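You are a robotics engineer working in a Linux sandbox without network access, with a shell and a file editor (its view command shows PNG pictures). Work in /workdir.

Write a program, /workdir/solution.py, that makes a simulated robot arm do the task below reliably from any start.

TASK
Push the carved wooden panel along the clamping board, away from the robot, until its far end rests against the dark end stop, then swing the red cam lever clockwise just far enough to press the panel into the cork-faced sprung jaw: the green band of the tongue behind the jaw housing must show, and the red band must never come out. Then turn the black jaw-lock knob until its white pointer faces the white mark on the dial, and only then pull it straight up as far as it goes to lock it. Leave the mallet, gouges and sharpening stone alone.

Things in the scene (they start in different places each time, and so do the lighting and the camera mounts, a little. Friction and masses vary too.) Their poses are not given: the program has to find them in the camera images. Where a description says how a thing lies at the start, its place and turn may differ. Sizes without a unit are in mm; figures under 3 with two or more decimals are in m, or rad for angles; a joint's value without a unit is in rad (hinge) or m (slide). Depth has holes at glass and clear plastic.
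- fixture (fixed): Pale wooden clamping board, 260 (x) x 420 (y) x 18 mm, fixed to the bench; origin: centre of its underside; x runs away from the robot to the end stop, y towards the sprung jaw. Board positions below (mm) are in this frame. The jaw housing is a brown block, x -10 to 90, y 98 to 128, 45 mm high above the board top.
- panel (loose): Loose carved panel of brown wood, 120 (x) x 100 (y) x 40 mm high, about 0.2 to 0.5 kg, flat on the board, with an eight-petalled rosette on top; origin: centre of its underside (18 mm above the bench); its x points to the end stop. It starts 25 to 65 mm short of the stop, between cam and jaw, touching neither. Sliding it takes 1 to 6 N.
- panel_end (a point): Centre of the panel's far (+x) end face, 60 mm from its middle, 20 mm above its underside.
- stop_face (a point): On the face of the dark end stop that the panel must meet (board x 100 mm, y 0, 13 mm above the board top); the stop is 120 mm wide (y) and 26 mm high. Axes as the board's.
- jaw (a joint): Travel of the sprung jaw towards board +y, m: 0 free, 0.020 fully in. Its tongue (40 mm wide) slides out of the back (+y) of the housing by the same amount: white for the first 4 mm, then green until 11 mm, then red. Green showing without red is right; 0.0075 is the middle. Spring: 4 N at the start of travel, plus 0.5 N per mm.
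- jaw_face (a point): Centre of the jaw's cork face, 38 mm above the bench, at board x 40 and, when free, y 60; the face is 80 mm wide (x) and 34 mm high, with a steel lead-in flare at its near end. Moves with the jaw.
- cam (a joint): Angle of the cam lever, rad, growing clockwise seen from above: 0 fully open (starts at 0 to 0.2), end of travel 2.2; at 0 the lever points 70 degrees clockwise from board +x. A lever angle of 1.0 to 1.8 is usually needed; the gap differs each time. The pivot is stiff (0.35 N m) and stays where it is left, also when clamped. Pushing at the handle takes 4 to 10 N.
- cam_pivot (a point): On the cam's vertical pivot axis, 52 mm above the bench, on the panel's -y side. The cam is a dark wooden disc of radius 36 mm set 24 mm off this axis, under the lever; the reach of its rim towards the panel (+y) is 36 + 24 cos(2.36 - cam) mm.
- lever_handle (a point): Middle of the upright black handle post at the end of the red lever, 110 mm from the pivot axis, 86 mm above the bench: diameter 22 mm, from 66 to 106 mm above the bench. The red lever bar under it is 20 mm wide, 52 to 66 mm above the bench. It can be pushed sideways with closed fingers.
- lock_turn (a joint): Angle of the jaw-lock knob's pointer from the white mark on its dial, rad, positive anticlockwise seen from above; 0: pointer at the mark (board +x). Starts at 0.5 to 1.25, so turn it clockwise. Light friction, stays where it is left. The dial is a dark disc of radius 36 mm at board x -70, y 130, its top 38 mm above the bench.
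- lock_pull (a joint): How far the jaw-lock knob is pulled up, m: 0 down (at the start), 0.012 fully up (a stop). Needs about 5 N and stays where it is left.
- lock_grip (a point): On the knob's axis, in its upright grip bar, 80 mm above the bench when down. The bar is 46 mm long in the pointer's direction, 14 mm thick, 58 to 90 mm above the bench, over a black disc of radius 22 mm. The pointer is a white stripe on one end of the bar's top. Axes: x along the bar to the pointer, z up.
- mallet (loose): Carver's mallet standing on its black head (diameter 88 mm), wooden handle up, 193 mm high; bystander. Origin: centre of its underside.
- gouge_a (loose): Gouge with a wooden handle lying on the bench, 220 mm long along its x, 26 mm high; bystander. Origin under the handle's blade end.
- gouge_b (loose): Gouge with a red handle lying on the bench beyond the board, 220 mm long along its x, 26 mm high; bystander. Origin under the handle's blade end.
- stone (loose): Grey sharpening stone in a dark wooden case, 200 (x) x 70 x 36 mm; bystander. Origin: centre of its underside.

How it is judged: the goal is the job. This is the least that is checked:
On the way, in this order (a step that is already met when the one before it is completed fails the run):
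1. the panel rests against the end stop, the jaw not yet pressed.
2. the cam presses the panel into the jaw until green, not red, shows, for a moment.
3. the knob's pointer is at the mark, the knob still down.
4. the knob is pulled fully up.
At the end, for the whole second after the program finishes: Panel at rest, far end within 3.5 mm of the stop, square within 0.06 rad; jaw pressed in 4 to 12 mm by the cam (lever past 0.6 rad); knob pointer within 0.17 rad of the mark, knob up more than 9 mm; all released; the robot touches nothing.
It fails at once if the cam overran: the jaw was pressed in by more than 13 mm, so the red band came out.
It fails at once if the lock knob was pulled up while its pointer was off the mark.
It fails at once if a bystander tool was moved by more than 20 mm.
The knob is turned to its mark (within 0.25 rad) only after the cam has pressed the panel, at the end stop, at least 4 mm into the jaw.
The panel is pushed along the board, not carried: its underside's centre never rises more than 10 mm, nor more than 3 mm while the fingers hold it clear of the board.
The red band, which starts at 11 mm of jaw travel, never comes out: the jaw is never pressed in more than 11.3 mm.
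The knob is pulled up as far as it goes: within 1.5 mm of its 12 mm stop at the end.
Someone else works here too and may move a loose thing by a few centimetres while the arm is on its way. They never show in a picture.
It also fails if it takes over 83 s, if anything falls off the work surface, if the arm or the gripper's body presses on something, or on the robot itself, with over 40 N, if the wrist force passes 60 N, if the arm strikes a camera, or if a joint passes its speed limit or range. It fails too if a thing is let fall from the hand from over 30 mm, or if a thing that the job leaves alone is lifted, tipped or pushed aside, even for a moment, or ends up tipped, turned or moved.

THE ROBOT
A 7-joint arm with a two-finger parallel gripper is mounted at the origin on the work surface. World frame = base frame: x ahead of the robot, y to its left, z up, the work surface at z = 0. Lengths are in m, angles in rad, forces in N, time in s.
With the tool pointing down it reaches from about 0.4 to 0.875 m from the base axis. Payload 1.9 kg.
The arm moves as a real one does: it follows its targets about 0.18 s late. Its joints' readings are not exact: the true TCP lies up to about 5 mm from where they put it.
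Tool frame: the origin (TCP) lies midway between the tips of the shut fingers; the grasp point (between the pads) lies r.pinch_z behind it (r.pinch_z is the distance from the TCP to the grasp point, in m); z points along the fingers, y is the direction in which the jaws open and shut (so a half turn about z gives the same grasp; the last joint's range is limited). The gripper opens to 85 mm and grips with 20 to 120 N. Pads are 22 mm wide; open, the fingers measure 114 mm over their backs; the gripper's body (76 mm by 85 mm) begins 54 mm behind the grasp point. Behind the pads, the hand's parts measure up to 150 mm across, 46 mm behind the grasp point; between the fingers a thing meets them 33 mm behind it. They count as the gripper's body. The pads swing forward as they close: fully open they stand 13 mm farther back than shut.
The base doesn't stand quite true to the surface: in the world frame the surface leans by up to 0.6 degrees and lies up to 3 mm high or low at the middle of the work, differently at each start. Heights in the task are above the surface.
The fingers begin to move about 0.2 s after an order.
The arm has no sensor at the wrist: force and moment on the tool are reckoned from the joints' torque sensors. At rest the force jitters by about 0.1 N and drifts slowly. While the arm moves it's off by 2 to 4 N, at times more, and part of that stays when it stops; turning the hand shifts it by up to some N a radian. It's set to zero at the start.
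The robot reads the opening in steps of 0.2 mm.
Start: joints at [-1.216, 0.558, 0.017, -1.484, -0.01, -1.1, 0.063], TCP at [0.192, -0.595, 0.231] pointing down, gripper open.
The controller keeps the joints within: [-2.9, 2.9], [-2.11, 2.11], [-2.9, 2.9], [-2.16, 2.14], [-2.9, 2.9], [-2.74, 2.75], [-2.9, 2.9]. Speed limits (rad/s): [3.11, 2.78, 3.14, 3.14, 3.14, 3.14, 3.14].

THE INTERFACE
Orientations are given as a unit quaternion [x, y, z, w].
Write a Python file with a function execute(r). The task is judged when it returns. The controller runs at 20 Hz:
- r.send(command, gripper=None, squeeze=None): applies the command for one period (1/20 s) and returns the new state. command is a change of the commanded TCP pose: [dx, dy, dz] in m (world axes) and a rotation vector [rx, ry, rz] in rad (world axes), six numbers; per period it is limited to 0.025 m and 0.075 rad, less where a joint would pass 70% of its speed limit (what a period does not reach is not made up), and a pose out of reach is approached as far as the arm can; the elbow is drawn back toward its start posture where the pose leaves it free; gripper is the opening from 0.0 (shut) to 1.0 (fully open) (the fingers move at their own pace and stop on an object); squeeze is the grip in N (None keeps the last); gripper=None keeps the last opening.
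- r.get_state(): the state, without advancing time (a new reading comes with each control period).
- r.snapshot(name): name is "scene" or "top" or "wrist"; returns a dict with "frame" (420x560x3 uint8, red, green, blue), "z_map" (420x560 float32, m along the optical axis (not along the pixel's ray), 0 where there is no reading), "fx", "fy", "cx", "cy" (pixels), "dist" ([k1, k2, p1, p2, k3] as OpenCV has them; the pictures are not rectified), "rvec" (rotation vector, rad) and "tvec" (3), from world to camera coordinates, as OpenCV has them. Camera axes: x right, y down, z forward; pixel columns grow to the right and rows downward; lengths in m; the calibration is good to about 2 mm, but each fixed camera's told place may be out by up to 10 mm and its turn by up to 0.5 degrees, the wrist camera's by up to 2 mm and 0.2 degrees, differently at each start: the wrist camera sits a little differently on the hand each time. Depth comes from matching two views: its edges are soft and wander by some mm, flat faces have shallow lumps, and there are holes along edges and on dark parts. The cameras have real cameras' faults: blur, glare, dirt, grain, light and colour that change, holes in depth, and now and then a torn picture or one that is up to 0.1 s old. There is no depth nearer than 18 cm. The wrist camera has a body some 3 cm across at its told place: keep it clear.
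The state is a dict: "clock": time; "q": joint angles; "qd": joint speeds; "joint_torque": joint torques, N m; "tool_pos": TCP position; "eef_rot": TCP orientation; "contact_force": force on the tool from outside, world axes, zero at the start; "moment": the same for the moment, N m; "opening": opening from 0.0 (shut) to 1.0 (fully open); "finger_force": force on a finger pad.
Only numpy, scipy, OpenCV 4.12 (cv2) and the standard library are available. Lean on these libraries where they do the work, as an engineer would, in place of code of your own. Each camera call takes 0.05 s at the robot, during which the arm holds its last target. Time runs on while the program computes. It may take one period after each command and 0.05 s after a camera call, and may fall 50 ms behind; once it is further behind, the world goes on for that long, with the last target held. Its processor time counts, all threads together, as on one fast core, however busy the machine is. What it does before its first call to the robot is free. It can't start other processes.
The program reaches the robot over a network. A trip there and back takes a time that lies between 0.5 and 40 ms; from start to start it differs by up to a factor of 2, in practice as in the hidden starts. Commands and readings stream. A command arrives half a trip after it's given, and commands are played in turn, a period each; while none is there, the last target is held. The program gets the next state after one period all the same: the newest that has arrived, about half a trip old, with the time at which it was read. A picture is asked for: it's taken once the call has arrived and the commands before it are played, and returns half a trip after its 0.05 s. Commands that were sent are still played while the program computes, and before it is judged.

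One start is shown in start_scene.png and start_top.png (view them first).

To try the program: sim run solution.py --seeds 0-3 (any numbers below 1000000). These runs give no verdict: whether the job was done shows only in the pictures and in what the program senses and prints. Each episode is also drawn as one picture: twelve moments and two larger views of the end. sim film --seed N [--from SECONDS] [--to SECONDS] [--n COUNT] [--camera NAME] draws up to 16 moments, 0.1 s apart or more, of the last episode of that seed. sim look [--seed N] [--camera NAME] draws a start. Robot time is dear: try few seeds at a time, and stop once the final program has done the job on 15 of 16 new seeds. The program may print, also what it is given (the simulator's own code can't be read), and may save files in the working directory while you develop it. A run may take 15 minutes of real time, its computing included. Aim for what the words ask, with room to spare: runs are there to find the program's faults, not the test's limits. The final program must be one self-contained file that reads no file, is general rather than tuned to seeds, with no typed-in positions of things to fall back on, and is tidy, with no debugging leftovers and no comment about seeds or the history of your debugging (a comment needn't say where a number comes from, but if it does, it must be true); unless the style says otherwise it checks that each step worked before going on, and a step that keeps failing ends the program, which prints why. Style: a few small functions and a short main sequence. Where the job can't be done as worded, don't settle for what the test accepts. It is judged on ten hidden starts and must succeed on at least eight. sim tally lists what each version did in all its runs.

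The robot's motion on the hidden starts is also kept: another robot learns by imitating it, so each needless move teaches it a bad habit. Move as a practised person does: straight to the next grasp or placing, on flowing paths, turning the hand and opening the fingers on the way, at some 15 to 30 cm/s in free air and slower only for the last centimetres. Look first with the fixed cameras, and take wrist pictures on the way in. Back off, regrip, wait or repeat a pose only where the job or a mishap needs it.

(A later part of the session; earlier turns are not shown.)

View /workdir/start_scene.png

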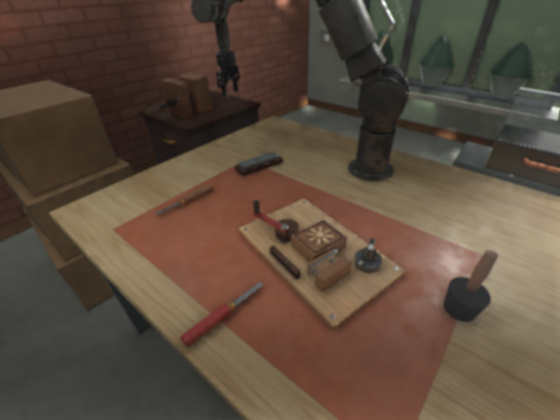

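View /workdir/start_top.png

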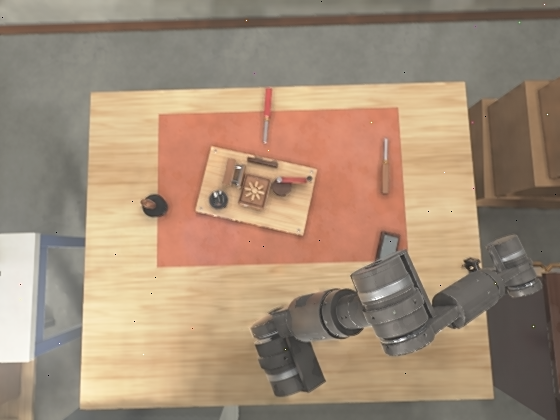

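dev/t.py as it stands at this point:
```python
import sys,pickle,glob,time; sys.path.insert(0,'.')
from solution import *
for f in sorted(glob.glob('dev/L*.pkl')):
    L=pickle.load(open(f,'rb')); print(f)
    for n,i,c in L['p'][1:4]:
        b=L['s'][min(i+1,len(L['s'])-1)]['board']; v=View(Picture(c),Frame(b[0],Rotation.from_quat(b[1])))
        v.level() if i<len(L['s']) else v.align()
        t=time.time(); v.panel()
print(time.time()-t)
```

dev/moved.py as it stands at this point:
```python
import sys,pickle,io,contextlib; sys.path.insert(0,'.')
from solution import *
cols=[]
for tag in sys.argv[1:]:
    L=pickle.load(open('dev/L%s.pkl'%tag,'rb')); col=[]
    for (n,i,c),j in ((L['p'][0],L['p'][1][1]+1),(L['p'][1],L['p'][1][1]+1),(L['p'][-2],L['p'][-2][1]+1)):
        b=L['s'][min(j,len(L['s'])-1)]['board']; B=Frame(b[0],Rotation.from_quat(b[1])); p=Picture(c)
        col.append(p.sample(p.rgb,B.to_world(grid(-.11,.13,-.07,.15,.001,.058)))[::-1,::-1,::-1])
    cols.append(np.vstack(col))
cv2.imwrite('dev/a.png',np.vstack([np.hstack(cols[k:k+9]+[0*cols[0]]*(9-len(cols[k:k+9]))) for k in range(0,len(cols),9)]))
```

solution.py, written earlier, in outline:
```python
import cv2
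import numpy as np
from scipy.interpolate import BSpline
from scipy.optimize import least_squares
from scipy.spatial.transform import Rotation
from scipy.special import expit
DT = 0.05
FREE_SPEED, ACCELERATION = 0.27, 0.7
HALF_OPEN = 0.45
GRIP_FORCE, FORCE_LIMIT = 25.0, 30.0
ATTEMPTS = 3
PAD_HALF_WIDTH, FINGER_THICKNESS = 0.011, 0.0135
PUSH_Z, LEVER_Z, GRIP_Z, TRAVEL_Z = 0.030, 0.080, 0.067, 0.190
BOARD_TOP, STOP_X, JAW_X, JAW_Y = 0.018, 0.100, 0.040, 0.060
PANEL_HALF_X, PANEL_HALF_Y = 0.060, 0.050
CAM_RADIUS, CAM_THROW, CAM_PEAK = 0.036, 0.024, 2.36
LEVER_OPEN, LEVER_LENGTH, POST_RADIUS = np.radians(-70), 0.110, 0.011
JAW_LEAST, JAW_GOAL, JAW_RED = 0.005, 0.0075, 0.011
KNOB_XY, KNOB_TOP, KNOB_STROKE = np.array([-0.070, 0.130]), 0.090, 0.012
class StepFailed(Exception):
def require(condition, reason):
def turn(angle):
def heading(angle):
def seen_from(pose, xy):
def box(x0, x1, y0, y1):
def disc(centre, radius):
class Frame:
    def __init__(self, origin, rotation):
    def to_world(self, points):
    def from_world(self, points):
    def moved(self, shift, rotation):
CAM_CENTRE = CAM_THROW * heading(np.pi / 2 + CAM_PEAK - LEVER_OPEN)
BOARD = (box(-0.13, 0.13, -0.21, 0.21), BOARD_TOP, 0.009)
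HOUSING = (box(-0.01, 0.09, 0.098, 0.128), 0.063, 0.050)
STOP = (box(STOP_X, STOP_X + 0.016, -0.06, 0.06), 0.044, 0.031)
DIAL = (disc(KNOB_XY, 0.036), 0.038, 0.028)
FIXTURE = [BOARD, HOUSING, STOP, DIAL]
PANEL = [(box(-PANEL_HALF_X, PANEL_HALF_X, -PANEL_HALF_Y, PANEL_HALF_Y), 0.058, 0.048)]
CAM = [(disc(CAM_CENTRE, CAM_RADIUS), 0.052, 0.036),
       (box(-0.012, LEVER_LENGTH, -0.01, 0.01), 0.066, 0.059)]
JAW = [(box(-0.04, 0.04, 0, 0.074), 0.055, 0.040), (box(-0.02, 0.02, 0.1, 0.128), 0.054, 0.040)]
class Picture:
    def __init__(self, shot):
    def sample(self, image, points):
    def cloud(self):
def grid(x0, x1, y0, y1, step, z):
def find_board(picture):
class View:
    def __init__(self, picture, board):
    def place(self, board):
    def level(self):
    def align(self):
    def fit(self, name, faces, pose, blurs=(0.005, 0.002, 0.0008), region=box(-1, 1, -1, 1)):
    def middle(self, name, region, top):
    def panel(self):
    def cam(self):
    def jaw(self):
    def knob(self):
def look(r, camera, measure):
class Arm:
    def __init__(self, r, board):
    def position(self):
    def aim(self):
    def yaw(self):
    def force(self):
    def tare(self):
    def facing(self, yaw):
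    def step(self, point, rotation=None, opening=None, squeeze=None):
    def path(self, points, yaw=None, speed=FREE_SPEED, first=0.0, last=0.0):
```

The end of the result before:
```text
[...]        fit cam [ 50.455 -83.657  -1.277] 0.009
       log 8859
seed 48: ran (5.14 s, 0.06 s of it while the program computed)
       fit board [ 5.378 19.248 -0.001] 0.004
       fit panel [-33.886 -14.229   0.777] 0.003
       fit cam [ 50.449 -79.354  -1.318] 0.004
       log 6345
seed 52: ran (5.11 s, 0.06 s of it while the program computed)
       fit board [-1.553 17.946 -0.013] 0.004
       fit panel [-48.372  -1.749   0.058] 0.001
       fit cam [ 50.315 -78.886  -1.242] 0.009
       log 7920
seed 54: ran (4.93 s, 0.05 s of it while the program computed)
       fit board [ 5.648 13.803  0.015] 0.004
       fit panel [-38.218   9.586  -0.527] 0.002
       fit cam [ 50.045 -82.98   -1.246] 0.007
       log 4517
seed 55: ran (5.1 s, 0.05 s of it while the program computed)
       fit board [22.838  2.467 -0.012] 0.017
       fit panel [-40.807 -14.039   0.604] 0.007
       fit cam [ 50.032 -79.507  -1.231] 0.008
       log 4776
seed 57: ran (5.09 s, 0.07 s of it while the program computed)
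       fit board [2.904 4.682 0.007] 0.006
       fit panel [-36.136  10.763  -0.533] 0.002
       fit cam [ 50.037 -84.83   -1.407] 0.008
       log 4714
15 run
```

```bash
cd /workdir; cat > dev/t.py <<'E'
import sys,pickle,glob,time,io,contextlib; sys.path.insert(0,'.')
from solution import *
np.set_printoptions(suppress=True,linewidth=200)
D=[]
for f in sorted(glob.glob('dev/L*.pkl')):
    L=pickle.load(open(f,'rb')); b=L['s'][-1]['board']; q=np.array([s['q'] for s in L['s']]); p=np.array([s['tool_pos'] for s in L['s']])
    k=q[:,3].argmin(); print(f,b[0].round(3),Rotation.from_quat(b[1]).as_rotvec()[2].round(2),'minq4',q[k].round(2),np.hypot(*p[k,:2]).round(3),p[k,2].round(3),'q7',q[:,6].min().round(2))
    D.append(np.c_[np.hypot(p[:,0],p[:,1]),p[:,2],q[:,3]])
D=np.vstack(D); r,z,q=D.T
s=least_squares(lambda p:np.hypot(r-p[4],z-p[0])**2-p[1]-p[2]*np.cos(q-p[3]),[0,.4,.4,0,0]); print(s.x,abs(s.fun).max())
p=s.x
for z in(.03,.08,.15,.19,.27): print(z,[ (q,round(p[4]+np.sqrt(p[1]+p[2]*np.cos(q-p[3])-(z-p[0])**2),3)) for q in(-2.16,-2.1)])
E
python3 dev/t.py;  python3 dev/moved.py 4576 9456 1411 5436 5214 4237 3469 9563 3597 8859 6345 7920 4517 4776 4714 >/dev/null
```

View /workdir/dev/a.png

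```text
dev/L1411.pkl [0.44  0.105 0.   ] -0.1 minq4 [-0.43  0.11  0.17 -2.07 -0.02 -0.95  0.2 ] 0.403 0.259 q7 0.06
dev/L2262.pkl [0.508 0.145 0.001] 0.15 minq4 [ 0.5   0.56 -0.15 -2.14  0.19 -0.44  0.07] 0.423 0.058 q7 -1.44
dev/L2752.pkl [ 0.508 -0.048  0.   ] -0.22 minq4 [ 0.21  0.56 -0.25 -2.14  0.33 -0.45 -0.05] 0.409 0.065 q7 -1.51
dev/L2840.pkl [0.556 0.187 0.002] 0.24 minq4 [ 0.36  0.6   0.06 -2.02 -0.06 -0.52  0.22] 0.497 0.054 q7 -1.39
dev/L3451.pkl [0.542 0.109 0.004] -0.07 minq4 [ 0.27  0.56  0.04 -2.09 -0.03 -0.49  0.39] 0.468 0.063 q7 -1.27
dev/L3469.pkl [0.535 0.185 0.   ] -0.26 minq4 [-0.4   0.18  0.15 -1.99 -0.03 -0.96  0.42] 0.435 0.254 q7 0.06
dev/L3597.pkl [ 0.55  -0.015  0.   ] 0.02 minq4 [-0.57  0.28  0.18 -1.85 -0.06 -1.01  0.05] 0.496 0.256 q7 0.04
dev/L4237.pkl [ 0.5  -0.16  0.  ] -0.06 minq4 [-0.73  0.32  0.18 -1.78 -0.06 -1.03 -0.09] 0.523 0.259 q7 -0.11
dev/L4517.pkl [ 0.555 -0.03   0.   ] 0.02 minq4 [-0.59  0.29  0.18 -1.84 -0.06 -1.01  0.03] 0.503 0.256 q7 0.03
dev/L4576.pkl [ 0.47 -0.07  0.  ] -0.26 minq4 [-0.52  0.23  0.18 -1.9  -0.04 -1.01  0.12] 0.472 0.262 q7 0.06
dev/L4714.pkl [0.455 0.075 0.   ] -0.1 minq4 [-0.37  0.14  0.21 -2.03 -0.03 -0.97  0.2 ] 0.42 0.26 q7 0.06
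dev/L4776.pkl [0.555 0.02  0.   ] -0.14 minq4 [-0.53  0.27  0.16 -1.87 -0.05 -1.    0.18] 0.488 0.255 q7 0.06
dev/L5079.pkl [ 0.535 -0.07  -0.002] 0.04 minq4 [-0.1   0.58 -0.   -2.12  0.03 -0.42 -0.16] 0.457 0.048 q7 -1.63
dev/L5214.pkl [0.525 0.    0.   ] 0.06 minq4 [-0.55  0.25  0.19 -1.89 -0.05 -1.    0.02] 0.479 0.257 q7 0.02
dev/L5436.pkl [0.57 0.08 0.  ] -0.22 minq4 [-0.51  0.26  0.14 -1.89 -0.04 -0.99  0.29] 0.477 0.255 q7 0.06
dev/L5561.pkl [ 0.546 -0.062  0.003] -0.26 minq4 [-0.01  0.55  0.01 -2.1   0.01 -0.47  0.28] 0.459 0.062 q7 -1.39
dev/L6345.pkl [0.555 0.035 0.   ] 0.1 minq4 [-0.51  0.26  0.2  -1.89 -0.05 -1.    0.06] 0.483 0.256 q7 0.06
dev/L6539.pkl [0.53  0.015 0.   ] 0.14 minq4 [-0.54  0.24  0.2  -1.9  -0.05 -0.99 -0.01] 0.476 0.257 q7 -0.01
dev/L7835.pkl [0.509 0.141 0.   ] -0.12 minq4 [ 0.53  0.56 -0.11 -2.14  0.16 -0.43  0.42] 0.43 0.058 q7 -1.25
dev/L7920.pkl [0.505 0.055 0.   ] -0.26 minq4 [-0.46  0.21  0.16 -1.95 -0.03 -0.98  0.27] 0.453 0.258 q7 0.06
dev/L8152.pkl [0.467 0.047 0.003] -0.15 minq4 [ 0.54  0.57 -0.41 -2.15  0.5  -0.49 -0.1 ] 0.388 0.075 q7 -1.56
dev/L8859.pkl [ 0.52  -0.035  0.   ] 0.18 minq4 [-0.57  0.26  0.21 -1.88 -0.06 -1.01 -0.11] 0.487 0.258 q7 -0.12
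dev/L8947.pkl [ 0.554 -0.047  0.001] -0.23 minq4 [-0.01  0.57  0.03 -2.06 -0.03 -0.5   0.27] 0.477 0.061 q7 -1.37
dev/L9392.pkl [ 0.515 -0.065  0.   ] -0.18 minq4 [-0.56  0.28  0.18 -1.85 -0.05 -1.02  0.09] 0.495 0.259 q7 0.06
dev/L9456.pkl [0.455 0.11  0.   ] -0.18 minq4 [-0.38  0.13  0.19 -2.05 -0.02 -0.96  0.29] 0.411 0.259 q7 0.06
dev/L9563.pkl [0.54 0.05 0.  ] -0.1 minq4 [-0.5   0.24  0.17 -1.91 -0.04 -0.99  0.18] 0.472 0.257 q7 0.06
[0.1656105  0.26349112 0.25667756 1.39289474 0.53953684] 0.015056476908871186
0.03 [(-2.16, np.float64(0.639)), (-2.1, np.float64(0.604))]
0.08 [(-2.16, np.float64(0.684)), (-2.1, np.float64(0.663))]
0.15 [(-2.16, np.float64(0.707)), (-2.1, np.float64(0.689))]
0.19 [(-2.16, np.float64(0.706)), (-2.1, np.float64(0.688))]
0.27 [(-2.16, np.float64(0.671)), (-2.1, np.float64(0.647))]
```

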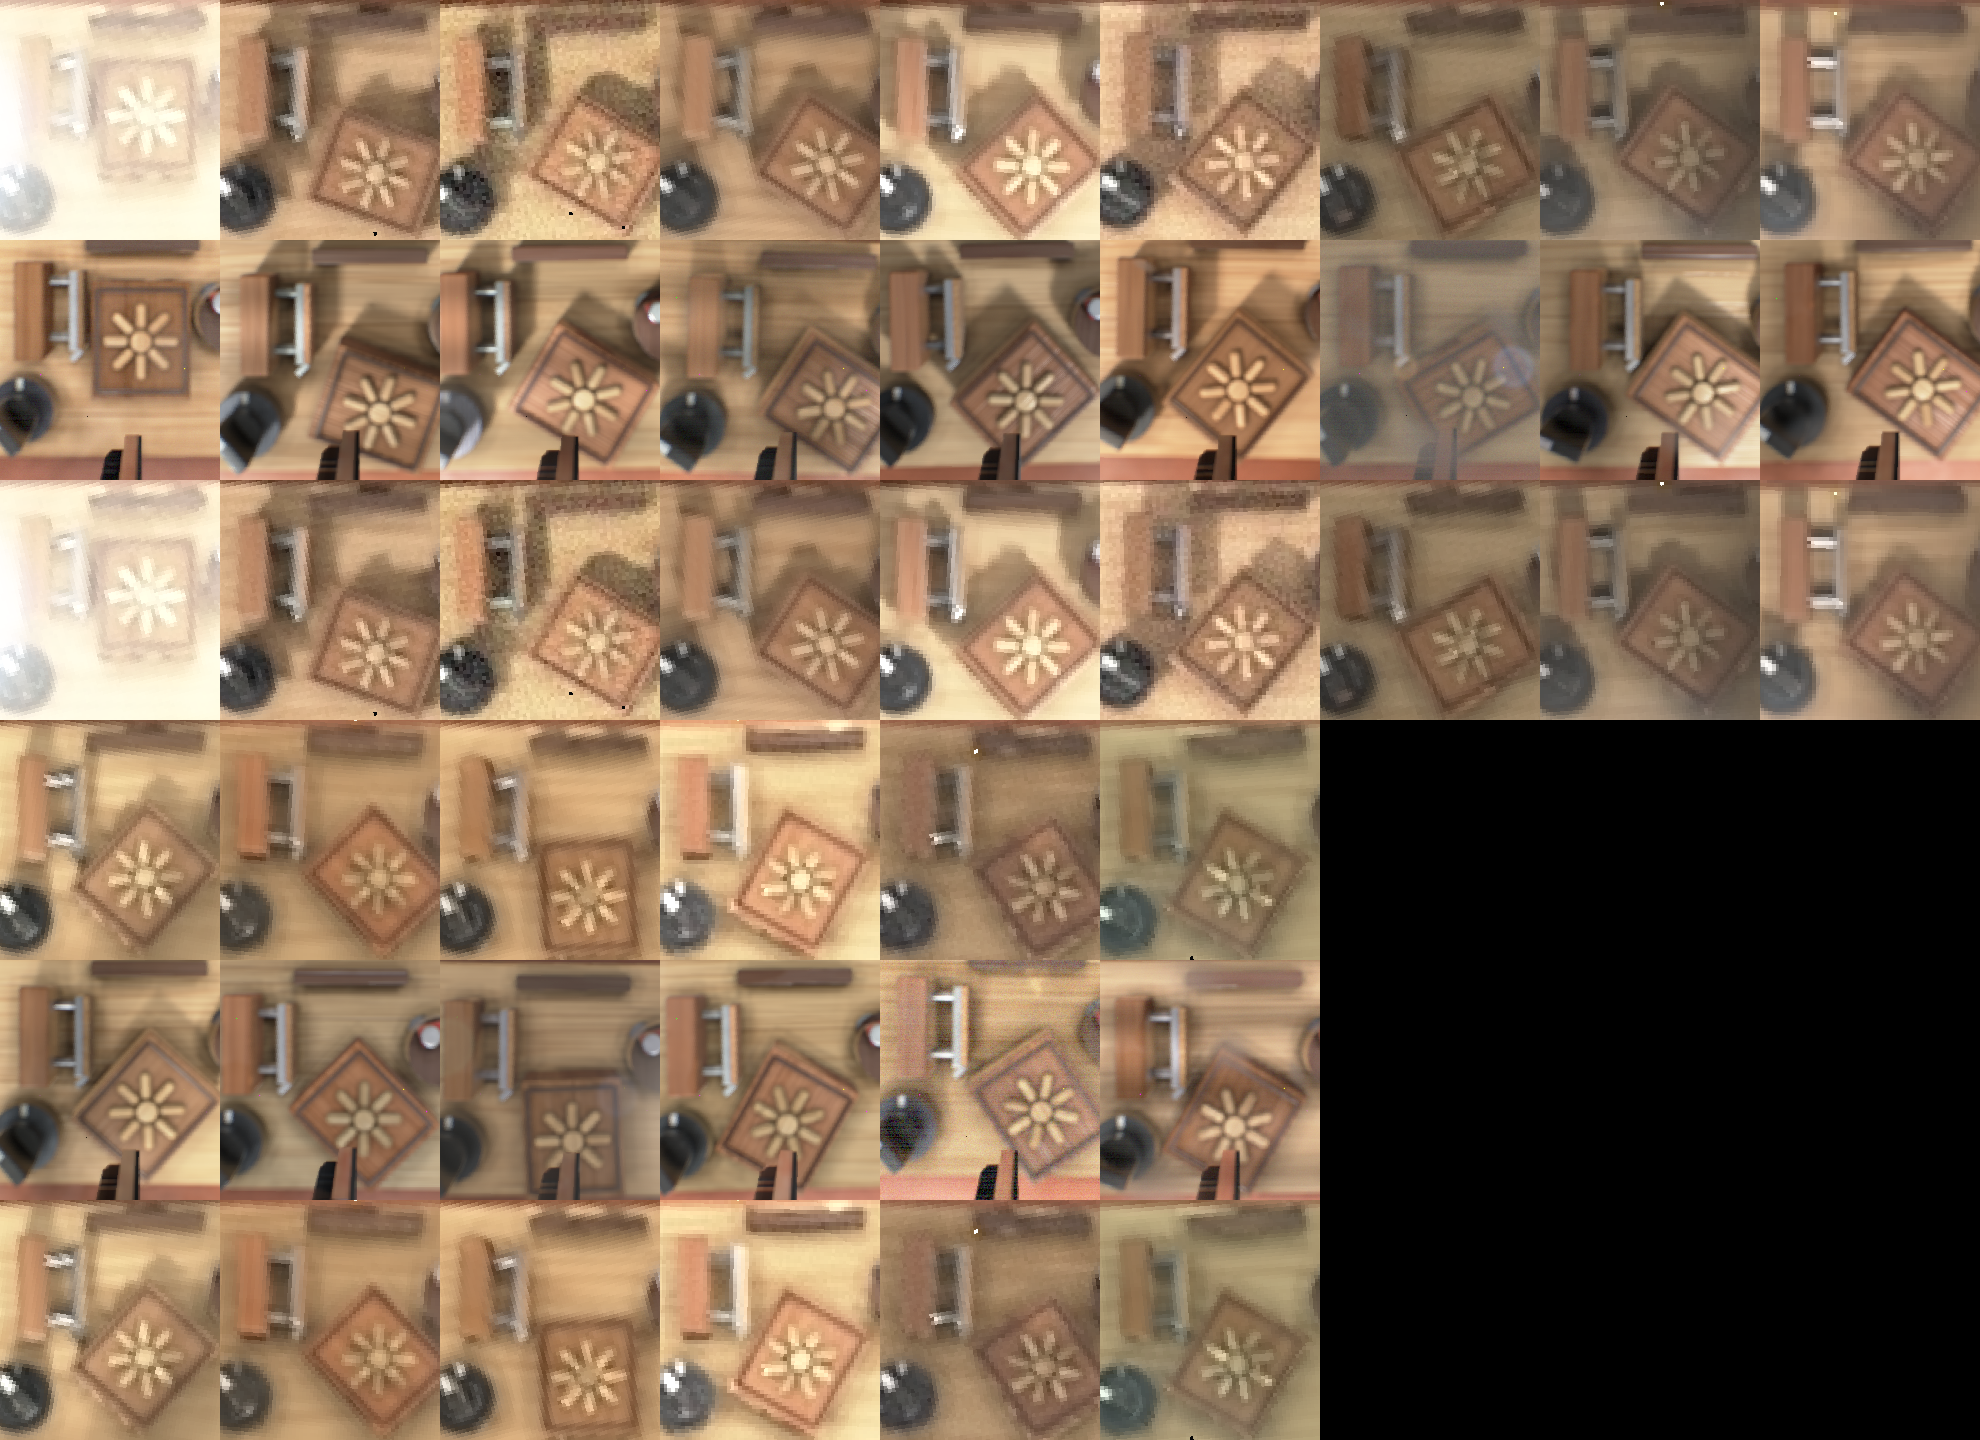

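```bash
cd /workdir; cat > dev/kin.py <<'E'
import sys,pickle,glob; import numpy as np
from scipy.spatial.transform import Rotation as Ro
from scipy.optimize import least_squares
np.set_printoptions(suppress=True,linewidth=200,precision=4)
def fk(q,sg,off):
    R=np.tile(np.eye(3),(len(q),1,1)); A=[]
    for j in range(7):
        ax=np.array([0,0,1.]) if j%2==0 else np.array([0,1.,0])
        R=R@Ro.from_rotvec(np.outer(q[:,j]*sg[j],ax)).as_matrix(); A.append(R)
    return A
if __name__=='__main__':
    S=[s for f in glob.glob('dev/L*.pkl') for s in pickle.load(open(f,'rb'))['s'][::4]]
    q=np.array([s['q'] for s in S]); P=np.array([s['tool_pos'] for s in S]); RR=Ro.from_quat([s['eef_rot'] for s in S]).as_matrix()
    import itertools
    best=min((np.std(np.swapaxes(fk(q[::9],(1,)+sg,0)[-1],1,2)@RR[::9],0).sum(),(1,)+sg) for sg in itertools.product((1,-1),repeat=6)); print(best)
    A=fk(q,best[1],0); T=(np.swapaxes(A[-1],1,2)@RR).mean(0); print(T)
    M=np.concatenate([np.tile(np.eye(3),(len(q),1,1))]+A,2).reshape(-1,24)
    x=np.linalg.lstsq(M,P.ravel(),rcond=1e-6)[0]; print(x.reshape(8,3),abs(M@x-P.ravel()).max())
    pickle.dump((best[1],T,x),open('dev/kin.pkl','wb'))
    L=pickle.load(open('dev/L8152.pkl','rb'))
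    for s in L['s'][70:135:3]:
        print(round(s['clock'],2),np.hypot(*s['tool_pos'][:2]).round(3),(s['pos']*1e3).round(1),((s['aim']-s['pos'])*1e3).round(1),s['q'].round(2),Ro.from_quat(s['eef_rot']).apply([0,0,1]).round(3))
E
python3 dev/kin.py
```

```text
(np.float64(4.080634417790736e-15), (1, 1, 1, -1, 1, -1, 1))
[[-1. -0.  0.]
 [ 0. -1. -0.]
 [ 0. -0.  1.]]
[[ 0.      0.      0.1507]
 [-0.      0.045   0.1507]
 [ 0.      0.045   0.2549]
 [-0.     -0.0349  0.2549]
 [-0.     -0.0349  0.1978]
 [ 0.     -0.027   0.1978]
 [-0.     -0.027   0.1612]
 [-0.     -0.      0.1612]] 1.1310397063368782e-15
3.73 0.494 [ 30.8 -14.8 267.8] [-3.4  1.5 -3. ] [-0.04  0.26  0.21 -1.84 -0.06 -1.05  0.33] [ 0.002 -0.003 -1.   ]
3.88 0.494 [ 30.  -13.3 267.5] [-18.    2.2 -13.4] [-0.03  0.26  0.19 -1.84 -0.06 -1.04  0.33] [ 0.004 -0.001 -1.   ]
4.03 0.482 [ 17.2 -11.2 255.5] [-32.6   3.9 -22.3] [-0.01  0.26  0.18 -1.88 -0.05 -1.01  0.33] [ 0.003  0.002 -1.   ]
4.17 0.459 [ -7.1  -7.4 237.1] [-38.2   4.3 -31.4] [ 0.03  0.24  0.15 -1.96 -0.04 -0.94  0.35] [ 0.006  0.004 -1.   ]
4.33 0.433 [-35.6  -2.8 212. ] [-34.7   3.1 -38.2] [ 0.08  0.23  0.13 -2.05 -0.03 -0.85  0.38] [ 0.01   0.007 -1.   ]
4.47 0.411 [-60.6   3.6 184.3] [-23.4  -1.4 -43.8] [ 0.2   0.25  0.01 -2.12  0.02 -0.74  0.36] [ 0.02   0.019 -1.   ]
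4.68 0.392 [-80.9   3.8 139.9] [ -5.5  -1.6 -21.7] [ 0.44  0.37 -0.25 -2.14  0.18 -0.63  0.22] [ 0.013  0.017 -1.   ]
4.83 0.39 [-83.6   5.2 122.6] [ -4.8  -3.8 -27. ] [ 0.49  0.43 -0.32 -2.15  0.26 -0.59  0.15] [ 0.015  0.016 -1.   ]
4.98 0.389 [-84.8   4.3 103. ] [ -4.6  -3.5 -30. ] [ 0.53  0.49 -0.37 -2.15  0.37 -0.54  0.04] [ 0.019  0.018 -1.   ]
5.13 0.388 [-86.    3.4  80.1] [ -2.4  -2.7 -29.7] [ 0.54  0.55 -0.41 -2.15  0.47 -0.5  -0.06] [ 0.018  0.016 -1.   ]
5.28 0.389 [-84.9   2.7  58. ] [  7.1  -2.  -26.1] [ 0.53  0.61 -0.41 -2.15  0.56 -0.46 -0.15] [ 0.019  0.012 -1.   ]
5.43 0.389 [-83.6  -1.1  38.6] [16.6  1.6 -8.6] [ 0.5   0.66 -0.39 -2.14  0.59 -0.44 -0.19] [ 0.007  0.007 -1.   ]
5.58 0.402 [-70.8  -0.7  32. ] [11.4  1.  -2. ] [ 0.48  0.68 -0.37 -2.12  0.59 -0.43 -0.2 ] [ 0.011  0.009 -1.   ]
5.73 0.412 [-60.4   0.2  31.8] [ 8.6 -0.1 -1.8] [ 0.47  0.68 -0.37 -2.1   0.59 -0.44 -0.2 ] [ 0.018  0.013 -1.   ]
5.88 0.42 [-52.8   0.6  31.5] [ 8.6 -0.6 -1.5] [ 0.46  0.69 -0.37 -2.08  0.59 -0.46 -0.2 ] [ 0.016  0.014 -1.   ]
6.03 0.427 [-45.4   0.5  31. ] [ 8.9 -0.7 -1. ] [ 0.46  0.7  -0.37 -2.06  0.58 -0.47 -0.2 ] [ 0.014  0.014 -1.   ]
6.18 0.434 [-38.2   0.7  30.6] [ 4.4 -0.9 -0.6] [ 0.45  0.7  -0.37 -2.04  0.57 -0.48 -0.2 ] [ 0.014  0.014 -1.   ]
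6.33 0.437 [-34.7   0.8  30.4] [ 2.7 -1.  -0.4] [ 0.45  0.71 -0.37 -2.04  0.56 -0.48 -0.2 ] [ 0.013  0.014 -1.   ]
6.48 0.439 [-32.7   1.1  30.5] [ 2.5 -1.3 -0.5] [ 0.45  0.71 -0.37 -2.03  0.56 -0.49 -0.2 ] [ 0.013  0.014 -1.   ]
6.63 0.44 [-31.9   1.2  30.4] [ 3.5 -1.5 -0.4] [ 0.44  0.71 -0.37 -2.03  0.56 -0.49 -0.2 ] [ 0.01   0.015 -1.   ]
6.78 0.44 [-31.9   1.2  30.4] [ 5.2 -1.5 -0.4] [ 0.44  0.71 -0.38 -2.02  0.56 -0.5  -0.2 ] [ 0.007  0.016 -1.   ]
6.93 0.44 [-31.9   1.2  30.3] [-12.    0.    0.1] [ 0.44  0.71 -0.38 -2.02  0.56 -0.5  -0.2 ] [ 0.005  0.016 -1.   ]
```

```bash
cd /workdir; cat > dev/planner.txt <<'E'
# ---------------------------------------------------------------- planning pushes
# Two spread fingertips on one face steer the panel along an arc. Faces are numbered by the
# direction of the push, in quarter turns from the panel's x. Here places are complex, x + iy.

def half_depth(face):
    return np.where(face % 2, PANEL_HALF_Y, PANEL_HALF_X)


def strain(face, drift, curvature):
    """How near a push is to slipping or to leaving one finger; below 1 the panel follows the hand."""
    depth = half_depth(face)
    corners = depth[..., None] * np.array([1, 1, -1, -1]) + 1j * half_depth(face + 1)[..., None] * [1, -1, 1, -1]
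    friction = np.exp(1j * np.angle(np.exp(1j * drift)[..., None] + 1j * curvature[..., None] * corners))
    force, moment = friction.sum(-1), (corners.conj() * friction).imag.sum(-1)
    slip, lever = abs(force.imag) / PAD_FRICTION, abs(moment + depth * force.imag) / FINGER_SPREAD
    return np.maximum(slip, lever) / np.maximum(force.real, 1e-6)


def arc(place, yaw, course, curvature, length):
    """Place and yaw after a length of arc that sets out at an angle course from the panel's x."""
    bend = curvature * length
    return place + length * np.sinc(bend / 2 / np.pi) * np.exp(1j * (yaw + course + bend / 2)), yaw + bend


class Planner:
    """Finds the fewest pushes that bring the panel between cam and jaw and up to the stop."""

    def __init__(self, board, cam):
        centre = complex(*cam[:2]) + complex(*CAM_CENTRE) * np.exp(1j * cam[2])
        self.posts = [(centre, CAM_RADIUS), (complex(*KNOB_XY), 0.038), (-0.002 + 0.063j, 0.003),
                      (-0.011 + 0.073j, 0.003), (-0.01 + 0.098j, 0)]  # cam, dial, flare, housing
        self.lane = (centre.imag + CAM_RADIUS + JAW_Y) / 2
        self.base = complex(*board.from_world(np.zeros(3))[:2])
        face, drift, curvature = (a.ravel() for a in np.meshgrid(range(4), np.linspace(-0.7, 0.7, 7), np.linspace(-12, 12, 13)))
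        steady = strain(face, drift, curvature) < 1
        self.face, self.curvature = face[steady, None], curvature[steady, None]
        self.course = drift[steady, None] + self.face * np.pi / 2

    def panel_room(self, place, yaw):
        axis = np.exp(1j * yaw)
        room = [PANEL[0][0](seen.real, seen.imag) - radius for post, radius in self.posts for seen in [(post - place) / axis]]
        for corner in (1 + 1j, 1 - 1j, -1 + 1j, -1 - 1j):
            point = place + axis * complex(corner.real * PANEL_HALF_X, corner.imag * PANEL_HALF_Y)
            room.append(JAW_BLOCK(point.real, point.imag))
        return np.min(room, axis=0)

    def hand_fits(self, place, yaw, face, gap):
        ahead = np.exp(1j * (yaw + face * np.pi / 2))
        hand = place - ahead * (half_depth(face) + PAD_HALF_WIDTH + gap)
        fits = np.maximum(abs(hand - self.base), abs(hand + HAND_LENGTH * np.sin(MOST_LEAN) * ahead - self.base)) > WRIST_NEAREST
        for finger in (hand + 0.044j * ahead, hand - 0.044j * ahead):
            room = [abs(finger - post) - radius for post, radius in self.posts] + [JAW_BLOCK(finger.real, finger.imag)]
            fits &= np.min(room, axis=0) > 0.018
        return fits

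    def last_push(self, place, yaw, margin):
        """For each pose, the least strain of an arc into the lane, and that arc's end."""
        place, yaw, face = place[:, None], yaw[:, None], np.array(0)
        gate = np.arange(-0.06, 0.035, 0.015) + 1j * place.imag.clip(self.lane - 0.002, self.lane + 0.002)
        course, length = np.angle(gate - place) - yaw / 2, abs(gate - place) / np.sinc(yaw / 2 / np.pi)
        cost = strain(face, course, -yaw / length)
        cost[~self.hand_fits(place, yaw, face, APPROACH_GAP)[:, 0]] = np.inf
        i, j = np.nonzero(cost < 1)
        way = arc(place[i], yaw[i], course[i, j, None], -yaw[i] / length[i, j, None], length[i, j, None] * np.linspace(0.1, 1, 10))
        cost[i, j] += 9 * (self.panel_room(*way).min(1) < margin)
        best = np.arange(len(cost)), cost.argmin(1)
        return cost[best], course[best], length[best]

    def plan(self, panel):
        place, yaw = np.array([complex(*panel[:2])]), panel[2:]
        margin = min(0.004, self.panel_room(place, yaw)[0] - 0.0005)
        lengths = np.arange(1, 11) * 0.01
        first, travel = np.array([[-1,-1]]), np.zeros(1)
        for depth,limit in enumerate(LIMITS):
            cost, course, length = self.last_push(place, yaw, margin if depth==0 else 0.004)
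            if cost.min() < limit:
                k = np.where(cost < limit, cost + 4 * travel, np.inf).argmin()
                return depth, first[k], place[k], yaw[k], cost[k]
            keep = np.argsort(abs(yaw) + 8 * abs(place.imag) + 2 * travel)
            _, unique = np.unique(np.c_[place.real / 0.01, place.imag / 0.01, yaw / 0.1][keep].round(), axis=0, return_index=True)
            keep = keep[np.sort(unique)[:BEAM]]
            place, yaw, first, travel = place[keep, None, None], yaw[keep, None, None], first[keep], travel[keep]
            ends, yaws = arc(place, yaw, self.course, self.curvature, lengths)
            free = (self.hand_fits(place, yaw, self.face, APPROACH_GAP) & self.hand_fits(ends, yaws, self.face, 0)
                    & (self.panel_room(ends, yaws) > (margin if depth==0 else 0.004)) & (ends.real > -0.09) & (abs(ends.imag) < 0.08))
            i, j, k = np.nonzero(np.logical_and.accumulate(free, axis=2))
            if not len(i): return None
            place, yaw, travel = ends[i, j, k], yaws[i, j, k], travel[i] + lengths[k]
            first = first[i] if depth else np.c_[j, k]
        return None
E
cat > dev/p.py <<'E'
import sys,time; sys.path.insert(0,'.')
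from solution import *
PAD_FRICTION,FINGER_SPREAD,APPROACH_GAP,HAND_LENGTH,MOST_LEAN,WRIST_NEAREST=.55,.040,.012,.322,.5,.43
JAW_BLOCK=box(0,.09,.06,.128); LIMITS=(1,.8,.6,.6,.6); BEAM=80
exec(open('dev/planner.txt').read())
C=[(-38.3,-19.5,1.113),(-33.2,5.1,-.93),(-45.3,-9.6,1.234),(-34.7,-13.4,1.017),(-35.6,-16.5,1.005),(-40.6,-5.3,-.838),(-37.9,6.7,-.681),(-38,-1.8,-1.04),(-29.5,-2.4,.946),(-34,-6,.924),(-31.5,2.7,-.736),(-33.9,-14.2,.777),(-48.4,-1.7,.058),(-38.2,9.6,-.527),(-40.8,-14,.604),(-36.1,10.8,-.533),(-40,0,.3),(-40,0,-.3),(-45,0,1.5),(-45,0,-1.5),(-20,3,-.03),(7,3,.03)]
for bx in(.55,.445):
  P=Planner(Frame([bx,0.05,0],turn(0)),np.array([.05,-.080,-1.3])); print(len(P.face))
  for c in C:
    p=np.array(c)*[.001,.001,1]; out=''; T=0
    print(c,'room %.1f'%(1000*P.panel_room(np.array(complex(*p[:2])),p[2])),end=' ')
    for n in range(5):
        t=time.process_time(); r=P.plan(p); T=max(T,time.process_time()-t)
        if r is None: out+=' FAIL'; break
        if r[0]==0: out+=' final %.2f'%r[4]; break
        j,k=r[1]; z,y=arc(complex(*p[:2]),p[2],P.course[j,0],P.curvature[j,0],.01*(k+1)); p=np.array([z.real,z.imag,y])
        out+=' [d%d f%d b%.2f k%d L%d -> %.0f %.0f %.2f]'%(r[0],P.face[j,0],P.course[j,0]-P.face[j,0]*np.pi/2,P.curvature[j,0],10*k+10,z.real*1e3,z.imag*1e3,y)
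    print(out,'t%.2f'%T)
E
OMP_NUM_THREADS=1 python3 dev/p.py
```

```text
168
(-38.3, -19.5, 1.113) room 10.6  [d1 f2 b-0.23 k-6 L60 -> -84 -58 0.75] final 0.49 t0.00
(-33.2, 5.1, -0.93) room 5.4  FAIL t0.00
(-45.3, -9.6, 1.234) room 15.2  [d3 f0 b0.70 k-12 L10 -> -48 -0 1.11] [d2 f3 b-0.47 k-2 L20 -> -37 -16 1.07] [d1 f2 b0.00 k-8 L50 -> -68 -54 0.67] final 0.41 t0.04
(-34.7, -13.4, 1.017) room 13.8  FAIL t0.02
(-35.6, -16.5, 1.005) room 13.3  FAIL t0.03
(-40.6, -5.3, -0.838) room 19.6  FAIL t0.01
(-37.9, 6.7, -0.681) room 4.6  FAIL t0.00
(-38, -1.8, -1.04) room 8.2  FAIL t0.00
(-29.5, -2.4, 0.946) room 6.1  FAIL t0.00
(-34, -6, 0.924) room 11.3  FAIL t0.02
(-31.5, 2.7, -0.736) room 11.5  FAIL t0.00
(-33.9, -14.2, 0.777) room 13.9  FAIL t0.01
(-48.4, -1.7, 0.058) room 8.3  final 0.11 t0.00
(-38.2, 9.6, -0.527) room 0.1  FAIL t0.00
(-40.8, -14, 0.604) room 10.9  [d1 f3 b-0.47 k0 L20 -> -38 -34 0.60] final 0.75 t0.00
(-36.1, 10.8, -0.533) room -2.6  FAIL t0.00
(-40, 0, 0.3) room -4.0  [d1 f0 b0.00 k-8 L40 -> -1 6 -0.02] final 0.18 t0.00
(-40, 0, -0.3) room 0.9  FAIL t0.00
(-45, 0, 1.5) room -2.6  FAIL t0.01
(-45, 0, -1.5) room -3.2  FAIL t0.01
(-20, 3, -0.03) room 7.5  final 0.05 t0.00
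(7, 3, 0.03) room 5.2  final 0.19 t0.00
168
(-38.3, -19.5, 1.113) room 10.6  [d1 f2 b0.00 k-8 L40 -> -61 -52 0.79] final 0.71 t0.00
(-33.2, 5.1, -0.93) room 5.4  FAIL t0.00
(-45.3, -9.6, 1.234) room 15.2  [d3 f0 b0.70 k-12 L10 -> -48 -0 1.11] [d2 f3 b-0.47 k-2 L20 -> -37 -16 1.07] [d1 f2 b0.00 k-8 L50 -> -68 -54 0.67] final 0.41 t0.03
(-34.7, -13.4, 1.017) room 13.8  FAIL t0.02
(-35.6, -16.5, 1.005) room 13.3  FAIL t0.03
(-40.6, -5.3, -0.838) room 19.6  FAIL t0.01
(-37.9, 6.7, -0.681) room 4.6  FAIL t0.00
(-38, -1.8, -1.04) room 8.2  FAIL t0.00
(-29.5, -2.4, 0.946) room 6.1  FAIL t0.00
(-34, -6, 0.924) room 11.3  FAIL t0.02
(-31.5, 2.7, -0.736) room 11.5  FAIL t0.00
(-33.9, -14.2, 0.777) room 13.9  FAIL t0.02
(-48.4, -1.7, 0.058) room 8.3  final 0.11 t0.00
(-38.2, 9.6, -0.527) room 0.1  FAIL t0.00
(-40.8, -14, 0.604) room 10.9  [d1 f3 b-0.47 k0 L20 -> -38 -34 0.60] final 0.75 t0.00
(-36.1, 10.8, -0.533) room -2.6  FAIL t0.00
(-40, 0, 0.3) room -4.0  [d1 f0 b0.00 k-8 L40 -> -1 6 -0.02] final 0.18 t0.00
(-40, 0, -0.3) room 0.9  FAIL t0.00
(-45, 0, 1.5) room -2.6  FAIL t0.01
(-45, 0, -1.5) room -3.2  FAIL t0.02
(-20, 3, -0.03) room 7.5  final 0.05 t0.00
(7, 3, 0.03) room 5.2  final 0.19 t0.00
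<string>:61: RuntimeWarning: divide by zero encountered in divide
<string>:13: RuntimeWarning: invalid value encountered in multiply
```

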